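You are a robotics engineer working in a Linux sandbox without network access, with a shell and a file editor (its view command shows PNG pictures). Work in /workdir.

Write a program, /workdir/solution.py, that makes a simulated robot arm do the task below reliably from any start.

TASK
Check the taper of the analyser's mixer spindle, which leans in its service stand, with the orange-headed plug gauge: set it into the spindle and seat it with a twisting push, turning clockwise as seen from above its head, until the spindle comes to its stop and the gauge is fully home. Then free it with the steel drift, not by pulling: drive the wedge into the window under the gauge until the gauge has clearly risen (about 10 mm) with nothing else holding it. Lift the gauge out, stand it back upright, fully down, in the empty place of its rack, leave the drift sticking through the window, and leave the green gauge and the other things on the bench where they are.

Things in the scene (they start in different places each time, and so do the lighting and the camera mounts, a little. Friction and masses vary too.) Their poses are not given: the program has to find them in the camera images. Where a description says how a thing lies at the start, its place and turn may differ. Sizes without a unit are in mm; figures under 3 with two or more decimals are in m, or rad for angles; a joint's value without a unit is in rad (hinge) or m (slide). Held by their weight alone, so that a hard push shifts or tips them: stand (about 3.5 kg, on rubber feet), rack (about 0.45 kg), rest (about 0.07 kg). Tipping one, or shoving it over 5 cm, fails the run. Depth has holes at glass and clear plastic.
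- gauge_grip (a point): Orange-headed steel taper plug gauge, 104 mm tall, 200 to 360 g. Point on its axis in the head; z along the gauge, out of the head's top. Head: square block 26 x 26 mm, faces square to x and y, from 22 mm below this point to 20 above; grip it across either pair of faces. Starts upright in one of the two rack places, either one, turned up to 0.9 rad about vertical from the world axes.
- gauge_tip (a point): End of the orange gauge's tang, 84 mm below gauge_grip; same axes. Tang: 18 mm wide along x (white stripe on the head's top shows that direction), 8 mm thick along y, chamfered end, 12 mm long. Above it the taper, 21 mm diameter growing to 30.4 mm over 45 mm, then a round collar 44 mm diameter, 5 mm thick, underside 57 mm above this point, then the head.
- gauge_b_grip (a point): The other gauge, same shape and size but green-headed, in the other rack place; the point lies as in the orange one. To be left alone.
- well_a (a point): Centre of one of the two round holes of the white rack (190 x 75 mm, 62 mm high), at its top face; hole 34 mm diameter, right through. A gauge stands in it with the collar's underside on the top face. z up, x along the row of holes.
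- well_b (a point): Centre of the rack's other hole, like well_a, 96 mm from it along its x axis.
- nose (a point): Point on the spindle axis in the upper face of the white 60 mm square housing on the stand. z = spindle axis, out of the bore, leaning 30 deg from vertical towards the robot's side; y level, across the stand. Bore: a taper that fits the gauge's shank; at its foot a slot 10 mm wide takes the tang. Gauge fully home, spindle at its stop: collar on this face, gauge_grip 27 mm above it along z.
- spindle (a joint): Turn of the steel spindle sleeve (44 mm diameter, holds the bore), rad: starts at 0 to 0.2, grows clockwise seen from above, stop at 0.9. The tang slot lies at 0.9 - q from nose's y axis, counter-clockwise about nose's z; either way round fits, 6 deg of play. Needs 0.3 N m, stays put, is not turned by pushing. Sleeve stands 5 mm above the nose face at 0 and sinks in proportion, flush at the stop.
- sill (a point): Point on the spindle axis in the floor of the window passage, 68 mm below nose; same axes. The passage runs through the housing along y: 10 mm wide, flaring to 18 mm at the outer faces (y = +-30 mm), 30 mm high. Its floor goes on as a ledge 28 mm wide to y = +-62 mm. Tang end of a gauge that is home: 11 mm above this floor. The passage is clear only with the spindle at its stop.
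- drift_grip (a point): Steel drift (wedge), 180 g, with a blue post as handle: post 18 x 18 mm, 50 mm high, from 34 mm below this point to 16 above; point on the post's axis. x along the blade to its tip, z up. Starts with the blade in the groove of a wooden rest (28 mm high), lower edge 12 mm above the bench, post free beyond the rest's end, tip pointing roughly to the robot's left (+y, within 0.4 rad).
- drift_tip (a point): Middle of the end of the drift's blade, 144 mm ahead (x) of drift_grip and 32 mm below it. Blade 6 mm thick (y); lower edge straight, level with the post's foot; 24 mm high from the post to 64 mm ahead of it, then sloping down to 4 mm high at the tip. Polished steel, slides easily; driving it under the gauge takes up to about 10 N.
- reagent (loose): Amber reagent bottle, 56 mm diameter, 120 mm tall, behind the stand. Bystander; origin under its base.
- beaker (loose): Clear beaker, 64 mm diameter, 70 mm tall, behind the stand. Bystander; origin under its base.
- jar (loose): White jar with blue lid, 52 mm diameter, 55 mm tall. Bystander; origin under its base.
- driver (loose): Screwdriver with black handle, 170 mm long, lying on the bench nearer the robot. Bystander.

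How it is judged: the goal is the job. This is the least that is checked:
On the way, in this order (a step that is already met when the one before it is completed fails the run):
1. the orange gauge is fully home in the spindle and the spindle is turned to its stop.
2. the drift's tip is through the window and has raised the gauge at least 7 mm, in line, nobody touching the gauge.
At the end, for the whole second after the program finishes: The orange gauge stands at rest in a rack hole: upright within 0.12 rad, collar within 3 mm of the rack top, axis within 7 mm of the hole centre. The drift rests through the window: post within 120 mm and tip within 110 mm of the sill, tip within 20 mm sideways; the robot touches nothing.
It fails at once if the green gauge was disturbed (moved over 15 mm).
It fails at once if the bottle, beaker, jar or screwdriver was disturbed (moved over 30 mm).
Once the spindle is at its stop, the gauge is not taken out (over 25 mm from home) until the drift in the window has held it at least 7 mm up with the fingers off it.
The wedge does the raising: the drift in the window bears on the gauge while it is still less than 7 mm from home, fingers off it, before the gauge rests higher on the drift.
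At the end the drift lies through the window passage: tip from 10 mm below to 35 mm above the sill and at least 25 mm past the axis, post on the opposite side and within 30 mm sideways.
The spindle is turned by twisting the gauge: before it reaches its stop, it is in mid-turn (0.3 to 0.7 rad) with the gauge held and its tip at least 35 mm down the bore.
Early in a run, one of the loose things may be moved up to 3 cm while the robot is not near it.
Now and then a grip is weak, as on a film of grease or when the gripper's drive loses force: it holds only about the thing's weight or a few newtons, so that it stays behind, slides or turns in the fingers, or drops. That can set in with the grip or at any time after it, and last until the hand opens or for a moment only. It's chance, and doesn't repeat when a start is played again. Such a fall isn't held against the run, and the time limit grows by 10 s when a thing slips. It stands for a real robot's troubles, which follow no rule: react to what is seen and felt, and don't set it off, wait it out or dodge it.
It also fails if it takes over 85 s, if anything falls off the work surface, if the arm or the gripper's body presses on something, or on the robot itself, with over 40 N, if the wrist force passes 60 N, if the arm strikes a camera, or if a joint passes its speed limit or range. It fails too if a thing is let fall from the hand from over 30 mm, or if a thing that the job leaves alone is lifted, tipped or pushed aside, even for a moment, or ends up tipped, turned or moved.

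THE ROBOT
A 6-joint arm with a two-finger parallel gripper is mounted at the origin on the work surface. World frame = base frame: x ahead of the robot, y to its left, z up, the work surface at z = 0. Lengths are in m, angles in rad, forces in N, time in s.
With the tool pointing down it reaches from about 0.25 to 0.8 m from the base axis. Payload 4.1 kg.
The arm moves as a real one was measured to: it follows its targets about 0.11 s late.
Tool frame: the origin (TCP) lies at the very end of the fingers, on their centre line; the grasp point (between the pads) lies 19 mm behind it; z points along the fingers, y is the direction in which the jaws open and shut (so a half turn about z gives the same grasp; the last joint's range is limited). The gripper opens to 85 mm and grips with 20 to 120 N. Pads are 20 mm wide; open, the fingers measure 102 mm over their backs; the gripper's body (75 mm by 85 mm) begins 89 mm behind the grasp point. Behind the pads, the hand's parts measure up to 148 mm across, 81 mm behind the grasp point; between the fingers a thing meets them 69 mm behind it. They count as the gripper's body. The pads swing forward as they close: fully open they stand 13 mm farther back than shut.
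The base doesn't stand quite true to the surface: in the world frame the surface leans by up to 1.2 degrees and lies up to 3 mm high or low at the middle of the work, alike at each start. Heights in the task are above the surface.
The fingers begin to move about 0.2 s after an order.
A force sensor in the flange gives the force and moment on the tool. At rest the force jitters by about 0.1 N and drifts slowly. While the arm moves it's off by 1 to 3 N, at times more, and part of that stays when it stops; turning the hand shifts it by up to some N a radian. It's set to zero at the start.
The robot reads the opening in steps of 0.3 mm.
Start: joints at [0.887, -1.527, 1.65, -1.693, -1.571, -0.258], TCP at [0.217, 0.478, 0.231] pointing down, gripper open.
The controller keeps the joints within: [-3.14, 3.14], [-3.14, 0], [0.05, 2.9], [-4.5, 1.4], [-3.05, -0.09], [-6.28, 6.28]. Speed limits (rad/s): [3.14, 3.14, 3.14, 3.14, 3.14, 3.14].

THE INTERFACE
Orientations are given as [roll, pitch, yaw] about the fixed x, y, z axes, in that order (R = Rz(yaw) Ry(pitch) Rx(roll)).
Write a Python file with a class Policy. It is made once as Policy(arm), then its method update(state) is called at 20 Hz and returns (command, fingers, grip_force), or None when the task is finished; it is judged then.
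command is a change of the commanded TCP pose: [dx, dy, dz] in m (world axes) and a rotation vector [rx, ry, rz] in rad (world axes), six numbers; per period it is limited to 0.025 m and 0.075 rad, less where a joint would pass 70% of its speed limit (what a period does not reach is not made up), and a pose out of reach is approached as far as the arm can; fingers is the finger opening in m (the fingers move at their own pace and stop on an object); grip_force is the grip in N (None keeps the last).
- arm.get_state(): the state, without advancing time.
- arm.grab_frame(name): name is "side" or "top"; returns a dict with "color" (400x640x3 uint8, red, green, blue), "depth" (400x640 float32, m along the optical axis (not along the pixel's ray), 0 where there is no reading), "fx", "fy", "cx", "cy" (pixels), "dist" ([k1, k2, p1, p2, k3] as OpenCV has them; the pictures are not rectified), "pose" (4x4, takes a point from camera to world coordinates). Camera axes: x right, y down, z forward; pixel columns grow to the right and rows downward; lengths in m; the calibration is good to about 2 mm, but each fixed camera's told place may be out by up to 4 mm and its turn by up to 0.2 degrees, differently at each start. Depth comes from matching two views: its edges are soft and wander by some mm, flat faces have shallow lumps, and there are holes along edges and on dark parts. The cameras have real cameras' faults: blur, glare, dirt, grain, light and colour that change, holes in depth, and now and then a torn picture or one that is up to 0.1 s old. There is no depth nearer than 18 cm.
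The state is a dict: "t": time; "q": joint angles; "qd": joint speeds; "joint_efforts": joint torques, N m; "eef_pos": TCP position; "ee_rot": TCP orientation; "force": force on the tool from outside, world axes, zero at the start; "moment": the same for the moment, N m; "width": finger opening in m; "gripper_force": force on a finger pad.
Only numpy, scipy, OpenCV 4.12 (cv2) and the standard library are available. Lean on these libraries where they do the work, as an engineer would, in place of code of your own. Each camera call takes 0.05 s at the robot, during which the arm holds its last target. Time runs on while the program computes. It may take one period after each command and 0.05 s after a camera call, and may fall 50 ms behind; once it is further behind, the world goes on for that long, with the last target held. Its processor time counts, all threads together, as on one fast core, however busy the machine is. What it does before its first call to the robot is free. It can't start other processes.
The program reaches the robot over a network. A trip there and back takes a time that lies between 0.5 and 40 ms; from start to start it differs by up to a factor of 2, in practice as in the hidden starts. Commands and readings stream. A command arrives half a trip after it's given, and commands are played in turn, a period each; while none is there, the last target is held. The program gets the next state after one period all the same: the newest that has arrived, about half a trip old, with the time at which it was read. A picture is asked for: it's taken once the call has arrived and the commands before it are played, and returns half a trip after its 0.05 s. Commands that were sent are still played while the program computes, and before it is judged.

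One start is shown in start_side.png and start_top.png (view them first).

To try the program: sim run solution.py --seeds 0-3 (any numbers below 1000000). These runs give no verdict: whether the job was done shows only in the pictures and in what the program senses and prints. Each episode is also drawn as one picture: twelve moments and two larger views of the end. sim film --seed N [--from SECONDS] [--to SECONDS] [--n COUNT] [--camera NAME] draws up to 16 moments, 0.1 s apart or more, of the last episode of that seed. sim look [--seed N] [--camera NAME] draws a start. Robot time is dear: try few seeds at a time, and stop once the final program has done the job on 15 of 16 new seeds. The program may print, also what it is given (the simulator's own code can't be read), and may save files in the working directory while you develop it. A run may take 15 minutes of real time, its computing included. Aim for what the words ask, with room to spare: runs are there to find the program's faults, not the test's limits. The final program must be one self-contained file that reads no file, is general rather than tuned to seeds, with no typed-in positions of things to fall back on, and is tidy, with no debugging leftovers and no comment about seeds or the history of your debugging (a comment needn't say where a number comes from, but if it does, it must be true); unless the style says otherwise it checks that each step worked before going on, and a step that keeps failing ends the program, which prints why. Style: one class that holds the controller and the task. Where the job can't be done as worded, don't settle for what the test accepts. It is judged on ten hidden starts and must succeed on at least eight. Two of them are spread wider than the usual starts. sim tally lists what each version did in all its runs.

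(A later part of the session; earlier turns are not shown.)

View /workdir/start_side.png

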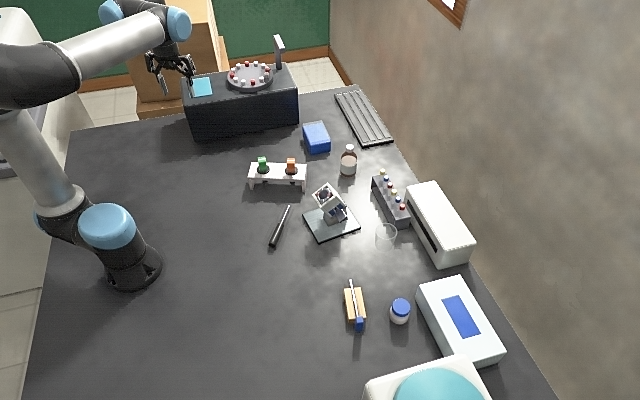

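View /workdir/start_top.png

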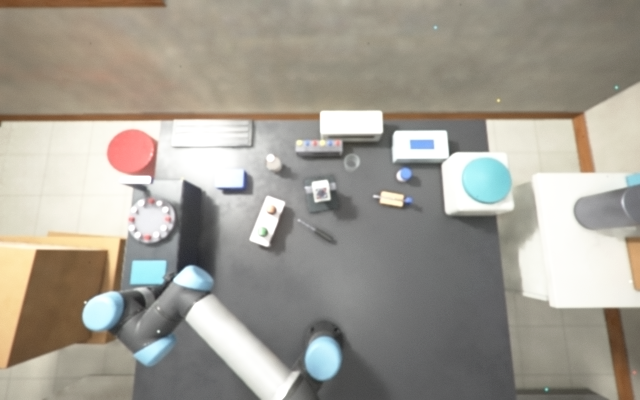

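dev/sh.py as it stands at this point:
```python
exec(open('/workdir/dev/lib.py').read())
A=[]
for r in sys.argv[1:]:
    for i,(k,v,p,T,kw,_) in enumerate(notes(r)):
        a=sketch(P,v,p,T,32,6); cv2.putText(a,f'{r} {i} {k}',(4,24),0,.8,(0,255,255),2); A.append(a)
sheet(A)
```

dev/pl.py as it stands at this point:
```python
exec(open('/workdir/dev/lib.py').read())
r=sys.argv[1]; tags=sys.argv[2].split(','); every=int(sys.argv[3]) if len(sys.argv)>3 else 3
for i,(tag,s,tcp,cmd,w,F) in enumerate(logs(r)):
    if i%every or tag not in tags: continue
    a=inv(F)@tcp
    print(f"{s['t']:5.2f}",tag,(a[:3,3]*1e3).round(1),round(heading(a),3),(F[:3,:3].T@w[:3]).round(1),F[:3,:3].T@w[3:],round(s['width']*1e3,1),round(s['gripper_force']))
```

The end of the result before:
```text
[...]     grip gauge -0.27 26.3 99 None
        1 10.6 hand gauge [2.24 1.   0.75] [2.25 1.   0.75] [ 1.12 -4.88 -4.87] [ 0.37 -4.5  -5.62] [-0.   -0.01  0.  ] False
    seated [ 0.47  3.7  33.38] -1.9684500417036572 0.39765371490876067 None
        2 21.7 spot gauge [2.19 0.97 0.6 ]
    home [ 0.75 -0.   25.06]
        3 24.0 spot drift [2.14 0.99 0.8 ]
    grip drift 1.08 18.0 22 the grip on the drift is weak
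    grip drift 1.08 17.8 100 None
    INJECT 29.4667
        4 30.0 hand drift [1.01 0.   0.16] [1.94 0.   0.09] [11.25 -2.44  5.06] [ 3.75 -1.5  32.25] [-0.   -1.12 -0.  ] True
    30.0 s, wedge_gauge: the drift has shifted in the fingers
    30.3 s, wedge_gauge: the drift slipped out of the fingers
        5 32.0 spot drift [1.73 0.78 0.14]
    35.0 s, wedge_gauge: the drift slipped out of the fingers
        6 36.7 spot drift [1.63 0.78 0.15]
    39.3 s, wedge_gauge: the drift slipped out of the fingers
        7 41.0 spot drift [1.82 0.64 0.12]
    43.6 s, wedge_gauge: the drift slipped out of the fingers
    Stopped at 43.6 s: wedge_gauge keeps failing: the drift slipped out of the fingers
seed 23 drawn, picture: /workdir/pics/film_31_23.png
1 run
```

```bash
cd /workdir; python3 dev/sh.py r408317 r463318; python3 dev/pl.py r463318 touch,drive 5; python3 dev/pl.py r780204 touch,clear,setdown 4;python3 dev/pl.py r082347 pick,carry,down 5 | tail -48
```

View /workdir/pics/a.png

View /workdir/pics/film_28_20.png

View /workdir/pics/film_30_22.png

```text
28.45 touch [  -0.1 -190.    -3.5] -1.571 [ 0.1 -0.6  0.7] [ 0.04 -0.   -0.01] 13.1 102
28.70 touch [  -0.2 -190.   -15.5] -1.571 [0.6 0.4 0.7] [ 0.01 -0.   -0.01] 13.1 102
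28.95 touch [  -0.3 -190.   -28. ] -1.571 [ 0.4  1.3 -0.2] [-0.04  0.01 -0.01] 13.1 102
29.20 touch [  -0.3 -190.   -39.6] -1.571 [ 0.3 -0.2  0.5] [ 0.03 -0.02 -0.03] 13.1 102
29.45 touch [  -0.2 -190.   -46. ] -1.571 [0.8 0.1 1.8] [0.15 0.04 0.  ] 13.1 102
29.70 drive [  -0.  -189.1  -46.9] -1.571 [ 0.2 -0.3  2.6] [0.18 0.02 0.01] 13.1 102
29.95 drive [  -0.1 -184.3  -46.6] -1.571 [0.6 0.4 2.8] [ 0.19  0.   -0.01] 13.1 102
30.20 drive [  -0.1 -179.3  -46.4] -1.571 [ 0.2 -0.1  3. ] [ 0.19 -0.01 -0.01] 13.1 102
30.45 drive [  -0.1 -174.3  -46.3] -1.571 [ 0.3 -0.6  2.8] [ 0.18 -0.01 -0.01] 13.1 102
30.70 drive [  -0.1 -169.3  -46.2] -1.571 [ 0.2 -1.6  1.8] [-0.02  0.01  0.01] 13.1 102
30.95 drive [  -0.1 -164.3  -46.1] -1.571 [ 0.7 -0.8  1.8] [ 0.14  0.03 -0.02] 13.1 102
31.20 drive [  -0.1 -159.3  -46.1] -1.571 [ 0.6 -0.4  2.2] [ 0.14  0.   -0.02] 13.1 102
31.45 drive [  -0.1 -154.3  -46. ] -1.571 [-0.6 -0.   1.6] [0.12 0.01 0.02] 13.1 102
31.70 drive [  -0.1 -149.3  -46. ] -1.571 [ 0.1 -0.9  2.2] [ 0.14 -0.   -0.02] 13.1 102
31.95 drive [  -0.1 -144.3  -45.9] -1.571 [-0.1 -0.5  2.4] [ 0.17 -0.   -0.  ] 13.1 102
32.20 drive [  -0.1 -139.3  -45.8] -1.571 [ 0.7 -0.3  1.6] [ 0.11  0.02 -0.02] 13.1 102
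32.45 drive [  -0.1 -134.3  -45.8] -1.571 [0.7 0.4 2.3] [ 0.13 -0.02 -0.01] 13.1 102
32.70 drive [  -0.2 -129.3  -45.7] -1.571 [0.4 0.4 2. ] [ 0.12 -0.   -0.  ] 13.1 102
32.95 drive [  -0.2 -124.3  -45.7] -1.571 [1.1 0.1 2.4] [ 0.14  0.   -0.03] 13.1 102
33.20 drive [  -0.1 -119.5  -45.6] -1.571 [ 0.  -2.7  1.1] [-0.63  0.02  0.  ] 13.1 102
33.45 drive [  -0.1 -114.6  -45.6] -1.571 [ 0.1 -2.4  1.7] [-0.66  0.01 -0.  ] 13.1 102
33.70 drive [  -0.1 -109.6  -45.6] -1.571 [-0.  -2.5  0.6] [-0.64 -0.01  0.02] 13.1 102
33.95 drive [  -0.2 -104.6  -45.6] -1.571 [ 0.  -2.2  1.7] [-0.61 -0.02  0.  ] 13.1 102
34.20 drive [ -0.2 -99.6 -45.7] -1.571 [ 0.8 -2.3  0.9] [-0.61  0.01 -0.01] 13.1 102
34.45 drive [ -0.2 -94.6 -45.7] -1.571 [ 0.6 -2.5 -0.1] [-0.64  0.01 -0.02] 13.1 102
34.70 drive [ -0.3 -90.  -45.7] -1.571 [ 0.6 -7.1 -2.1] [-1.94 -0.05 -0.03] 13.1 101
34.95 drive [ -0.4 -85.8 -45.9] -1.572 [  0.3 -12.7  -3.6] [-3.18 -0.14 -0.03] 13.1 101
35.20 drive [ -0.4 -80.8 -46.2] -1.572 [  0.8 -12.5  -3.5] [-3.13 -0.13 -0.06] 13.1 101
35.45 drive [ -0.2 -78.9 -46.2] -1.572 [  0.4 -14.3  -1.3] [-3.77  0.08 -0.01] 13.1 101
35.70 drive [ -0.2 -77.5 -46.2] -1.571 [1.3 0.4 2.7] [ 0.18 -0.33 -0.04] 25.2 0
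27.38 touch [  -0.2 -190.    -1.1] -1.571 [-0.1 -0.1  0.1] [0.01 0.   0.01] 13.1 102
27.58 touch [  -0.2 -190.    -5.7] -1.571 [ 0.7 -0.5  0.3] [-0.01 -0.01 -0.  ] 13.1 102
27.78 touch [  -0.2 -190.   -15.5] -1.571 [1.3 0.2 0.2] [-0.01 -0.03  0.04] 13.1 102
27.98 touch [   0.  -190.1  -25.2] -1.571 [ 0.7 -2.3  7.8] [ 0.43 -0.02  0.01] 13.1 103
28.18 touch [  -0.3 -197.3  -20.2] -1.571 [ 0.9 -0.2 -0.9] [0.03 0.   0.04] 13.1 102
28.38 setdown [  -0.1 -214.5   -1.2] -1.571 [ 0.7 -0.5  0.6] [-0.11 -0.04  0.03] 13.1 102
28.58 setdown [   2.9 -218.7    9.2] -1.572 [-0.2 -0.4 -1.7] [-0.01  0.11  0.02] 13.1 102
28.78 setdown [  18.4 -218.7   34.9] -1.571 [ 0.9 -0.5 -0.4] [ 0.   -0.06  0.01] 13.1 102
28.98 setdown [  14.1 -218.1   54.5] -1.576 [ 3.2 -0.  -0.2] [-0.01 -0.32  0.04] 13.1 102
29.18 setdown [ -31.7 -216.9   68.8] -1.593 [ 1.3 -0.9 -0.3] [ 0.02 -0.43  0.01] 13.1 102
29.38 setdown [ -90.2 -215.2   86.1] -1.613 [ 0.1 -0.4 -0.8] [ 0.06 -0.7  -0.01] 13.1 102
29.58 setdown [-134.  -213.7   99.3] -1.626 [-0.  -0.  -1.2] [ 0.03 -0.9  -0.01] 13.1 102
29.78 setdown [-144.7 -213.4  102. ] -1.628 [0.7 0.2 0.2] [ 0.03 -1.14 -0.  ] 13.1 102
29.98 setdown [-149.2 -213.4   95.1] -1.628 [0.7 0.4 0.9] [ 0.   -1.16 -0.02] 13.1 102
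30.18 setdown [-157.6 -213.4   80.5] -1.628 [1.1 0.  0.7] [ 0.02 -1.18 -0.02] 13.1 102
30.38 setdown [-168.7 -213.4   61.3] -1.628 [ 0.4 -0.4  0.3] [ 0.   -1.17 -0.02] 13.1 102
30.58 setdown [-180.6 -213.4   40.8] -1.628 [ 0.2 -0.2  0.1] [ 0.03 -1.15 -0.03] 13.1 102
30.78 setdown [-191.4 -213.4   22.2] -1.628 [ 0.1 -0.6  0.2] [-0.01 -1.15 -0.01] 13.1 102
30.98 setdown [-199.2 -213.3    8.8] -1.628 [ 0.7  0.  -0.2] [ 0.01 -1.2   0.02] 13.1 102
31.18 setdown [-201.6 -213.7    3.8] -1.628 [ 5.  -3.4  9.7] [ 0.45 -1.03 -0.23] 13.1 103
31.38 setdown [-201.7 -213.8    3.5] -1.628 [ 5.1 -2.9 10. ] [ 0.54 -0.97 -0.25] 13.1 103
31.58 setdown [-201.9 -213.9    2.9] -1.628 [ 1.  -0.4  0.5] [ 0.01 -0.1  -0.01] 13.1 103
31.78 setdown [-203.2 -213.9    0.6] -1.628 [ 0.9 -0.5  0.4] [ 0.07 -0.2  -0.11] 13.1 103
31.98 setdown [-204.7 -213.9   -1.8] -1.628 [ 0.7 -0.4 -0.1] [ 0.06 -0.22 -0.11] 13.1 103
32.18 setdown [-206.1 -213.8   -4.2] -1.628 [ 0.2  0.2 -0.2] [ 0.06 -0.22 -0.11] 13.1 103
32.38 setdown [-208.1 -213.4   -6.9] -1.628 [ -3.9   1.7 -10.1] [-0.51 -0.2   0.2 ] 17.2 16
32.58 setdown [-209.5 -213.5   -9.4] -1.628 [-2.9  1.8 -6.3] [-0.35 -0.21  0.16] 16.7 26
32.78 setdown [-210.8 -213.5  -11.8] -1.628 [-3.2  2.8 -6. ] [-0.36 -0.21  0.12] 16.7 26
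32.98 setdown [-212.2 -213.5  -14.2] -1.628 [-2.8  1.6 -7.2] [-0.36 -0.22  0.13] 16.7 26
33.18 setdown [-212.4 -214.   -16. ] -1.627 [10.1  9.4 23.5] [ 1.65  1.18 -0.96] 16.7 29
33.38 setdown [-212.2 -214.1  -16. ] -1.627 [5.6 4.5 8.2] [ 0.45 -0.18 -0.26] 16.7 28
33.58 setdown [-213.6 -213.4  -16.5] -1.628 [-4.7  2.3 -8.3] [-0.49 -0.17  0.17] 43.9 0
33.78 setdown [-213.6 -213.4  -16.5] -1.628 [-4.4  2.2 -8.6] [-0.5  -0.18  0.2 ] 59.9 0
33.98 setdown [-207.4 -213.3   -5.3] -1.629 [-4.9  2.8 -9. ] [-0.48 -0.18  0.17] 59.9 0
34.18 setdown [-189.3 -213.6   25.3] -1.628 [-3.5  3.2 -8. ] [-0.45 -0.16  0.18] 59.9 0
38.06 clear [  0.  -69.4 -28.6] -1.571 [0.1 0.1 0.2] [ 0.01 -0.01  0.01] 0.0 0
38.26 clear [  0.  -69.4 -28.6] -1.571 [0.  0.2 0.1] [ 0.   -0.02  0.02] 0.0 0
38.46 clear [ -0.  -69.4 -28.6] -1.571 [0.2 0.1 0.2] [ 0.    0.01 -0.  ] 4.6 0
38.66 clear [  0.  -69.4 -28.6] -1.571 [0.1 0.3 0.3] [ 0.01 -0.01  0.02] 34.7 0
38.86 clear [ -0.1 -69.5 -28.1] -1.571 [-0.3  0.4 -1. ] [ 0.01 -0.    0.02] 59.9 0
39.06 clear [ -0.2 -71.5  -7.8] -1.571 [-0.2  0.2 -2. ] [ 0.03  0.05 -0.01] 59.9 0
39.26 clear [  0.3 -75.3  27.6] -1.571 [-0.3 -0.7 -0.1] [ 0.02  0.05 -0.01] 59.9 0
42.35 clear [ -0.  -61.8 -37.8] -1.571 [-0.  -0.1 -0.3] [ 0.    0.01 -0.02] 0.0 0
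42.55 clear [ -0.  -61.8 -37.8] -1.571 [-0.1  0.1 -0. ] [0.01 0.   0.  ] 0.0 0
42.75 clear [  0.  -61.8 -37.8] -1.571 [-0.2  0.2 -0.3] [ 0.01 -0.    0.  ] 4.6 0
42.95 clear [  0.  -61.8 -37.8] -1.571 [-0.1 -0.1  0. ] [-0.    0.01  0.02] 34.7 0
43.15 clear [ -0.1 -61.9 -37.2] -1.571 [-0.  -0.7 -1.6] [ 0.02  0.   -0.03] 59.9 0
43.35 clear [ -0.2 -64.  -17. ] -1.571 [-0.2  1.1 -1.4] [ 0.02 -0.    0.03] 59.9 0
43.55 clear [  0.3 -67.9  18.4] -1.571 [ 0.1  0.9 -0.5] [0.04 0.03 0.  ] 59.9 0
46.63 clear [ -0.  -60.  -27.8] -1.571 [-0.   0.3 -0. ] [-0.    0.01  0.04] 0.0 0
46.83 clear [ -0.  -60.  -27.8] -1.571 [0.  0.1 0.1] [-0.01  0.    0.01] 0.0 0
47.03 clear [ -0.  -60.  -27.8] -1.571 [0.2 0.2 0.1] [ 0.   -0.01  0.02] 0.0 0
47.23 clear [ -0.  -60.  -27.8] -1.571 [0.2 0.  0.2] [ 0.01 -0.01  0.01] 19.8 0
47.43 clear [ -0.  -60.  -27.8] -1.571 [0.2 0.1 0. ] [-0.01  0.    0.01] 49.6 0
47.63 clear [ -0.3 -62.1 -21.4] -1.571 [ 0.8  0.9 -1.3] [ 0.01 -0.    0.06] 59.9 0
47.83 clear [  0.  -72.8   9.4] -1.571 [ 1.  -0.2 -1. ] [0.02 0.01 0.03] 59.9 0
 3.24 pick [540.5 274.8 180.5] -0.223 [-3.1 -4.7 -0.1] [0.   0.01 0.05] 59.9 0
 4.01 pick [541.2 276.3 169.6] -0.241 [-3.4 -5.6  1.3] [0.03 0.   0.03] 59.9 0
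 4.26 pick [541.6 278.6 150.1] -0.269 [-3.2 -5.2  0.2] [0.03 0.01 0.04] 59.9 0
 4.51 pick [542.  279.  132.6] -0.27 [-3.  -5.   0.7] [0.01 0.02 0.05] 59.9 0
 4.76 pick [542.3 279.3 104. ] -0.27 [-3.6 -5.6  0.9] [ 0.02 -0.    0.04] 59.9 0
 5.01 pick [542.5 279.5  83.2] -0.27 [-2.9 -4.6  0.1] [0.01 0.01 0.04] 59.9 0
 5.26 pick [542.6 279.5  80.5] -0.27 [-2.9 -5.4  0.5] [ 0.03 -0.01  0.02] 59.9 0
 5.51 pick [542.6 279.5  80.5] -0.27 [-0.4  0.1  0.1] [ 0.01  0.01 -0.  ] 59.9 0
 5.76 pick [542.6 279.7  80.6] -0.27 [-0.9  1.   0.2] [0.03 0.09 0.02] 32.9 0
 6.01 pick [543.1 279.8  81.4] -0.27 [-1.1  1.9  8.2] [ 0.17  0.22 -0.03] 21.6 99
 6.26 pick [543.  279.8  81.1] -0.27 [0.1 1.6 3.7] [ 0.31 -0.09  0.01] 24.2 43
 6.51 pick [542.6 279.5  80.6] -0.27 [ 0.3 -0.3 -0.2] [-0.    0.02 -0.03] 43.9 0
 6.76 pick [542.6 279.5  80.5] -0.27 [-0.2 -0.6 -0.4] [-0.01  0.01 -0.02] 59.9 0
 7.01 pick [542.6 279.5  80.5] -0.27 [ 0.2 -0.7 -0.5] [-0.02  0.   -0.02] 47.8 0
 7.26 pick [542.9 279.7  81.2] -0.27 [-0.5  0.5  6. ] [ 0.1   0.34 -0.03] 21.6 99
 7.51 carry [542.9 279.7  81.2] -0.27 [-0.4  0.7  6.1] [ 0.11  0.31 -0.03] 21.6 99
 7.76 carry [541.9 279.2  94. ] -0.27 [-0.4  0.6 -6.6] [-0.04  0.03  0.02] 21.6 99
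 8.01 carry [541.7 278.7 155. ] -0.27 [ 0.4 -0.2 -4.6] [-0.02  0.02 -0.01] 21.6 99
 8.26 carry [541.  274.9 216.4] -0.278 [ 0.6  2.2 -2.5] [ 0.22 -0.01 -0.01] 21.6 99
 8.51 carry [539.3 234.4 233.3] -0.386 [ 1.   0.7 -4.2] [0.1  0.26 0.  ] 21.6 99
 8.76 carry [536.8 163.5 238.7] -0.587 [-1.5 -0.5 -3.2] [ 0.01  0.72 -0.  ] 21.6 99
 9.01 carry [534.   92.5 243.8] -0.808 [-1.6 -1.7 -4.4] [ 0.03  1.22 -0.08] 20.6 107
 9.26 carry [532.1  52.4 246.7] -0.941 [-2.  -1.  -4.3] [ 0.05  1.38 -0.12] 20.6 107
 9.51 carry [532.1  48.8 247. ] -0.954 [-2.7 -0.2 -3.8] [ 0.25  1.33 -0.02] 20.6 107
10.16 carry [539.   41.2 242.2] -0.954 [-2.   0.5 -4.1] [ 0.32  1.37 -0.  ] 20.6 107
10.41 carry [551.3  26.9 232.5] -0.954 [-2.7  0.4 -4.2] [ 0.2   1.32 -0.04] 20.6 107
10.90 down [ -0.5   0.  103.6] -0.721 [-4.6 -0.2 -1.4] [ 0.02  1.38 -0.07] 20.6 107
11.15 down [ 0.9  2.5 89.7] -0.721 [-4.1 -0.9 -2.3] [ 0.08  1.31 -0.07] 20.6 107
11.40 down [ 1.3  3.5 83.7] -0.721 [-4.2 -1.  -1.5] [ 0.05  1.32 -0.08] 20.6 107
11.65 down [ 1.4  3.5 83. ] -0.721 [-0.3 -0.1  0.2] [0.01 0.   0.01] 20.6 107
11.90 down [ 1.4  3.5 79.6] -0.721 [ 0.7  0.2 -0. ] [-0.    0.02 -0.  ] 20.6 107
12.15 down [ 1.4  3.5 76.1] -0.721 [-0.4  0.5 -0.1] [0.   0.   0.01] 20.6 107
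12.40 down [ 1.4  3.5 72.6] -0.721 [ 0.2  0.9 -0.4] [-0.03  0.03  0.02] 20.6 107
12.65 down [ 1.4  3.5 69.1] -0.721 [ 0.7  0.2 -1. ] [-0.02  0.03  0.  ] 20.6 107
12.90 down [ 1.4  3.5 65.6] -0.721 [-0.7  0.5 -0.2] [-0.02  0.    0.03] 20.6 107
13.15 down [ 1.4  3.5 62.1] -0.721 [-0.3  0.6  0. ] [-0.02  0.02  0.02] 20.6 107
13.40 down [ 1.4  3.5 58.6] -0.721 [-0.4 -0.6 -0.1] [ 0.01  0.   -0.02] 20.6 107
13.65 down [ 1.4  3.5 54.9] -0.721 [-0.4 -0.3 -0.9] [0.01 0.03 0.01] 20.6 107
13.90 down [ 1.4  3.5 49.9] -0.721 [-0.3 -0.7 -0.3] [-0.01  0.02 -0.  ] 20.6 107
14.15 down [ 1.4  3.5 44.9] -0.721 [-0.2  1.   0. ] [0.01 0.02 0.02] 20.6 107
14.40 down [ 1.4  3.5 39.9] -0.721 [-0.5  0.5 -0. ] [-0.    0.01  0.02] 20.6 107
14.65 down [ 1.4  3.5 35.5] -0.721 [0.4 0.4 0.1] [-0.12 -0.13  0.02] 20.6 107
14.90 down [ 1.5  3.4 33.1] -0.721 [ 1.1 -0.3 -0.2] [-0.2 -0.2 -0. ] 20.6 107
15.15 down [ 1.6  3.4 30.9] -0.721 [ 1.  -0.1 -0.7] [-0.19 -0.28  0.01] 20.6 107
15.40 down [ 1.8  3.4 28.7] -0.721 [0.5 0.8 1.6] [ 0.09 -0.22 -0.  ] 20.6 107
15.65 down [ 2.   3.6 26.5] -0.721 [-2.1  2.3  4.8] [0.36 0.3  0.02] 20.6 107
```

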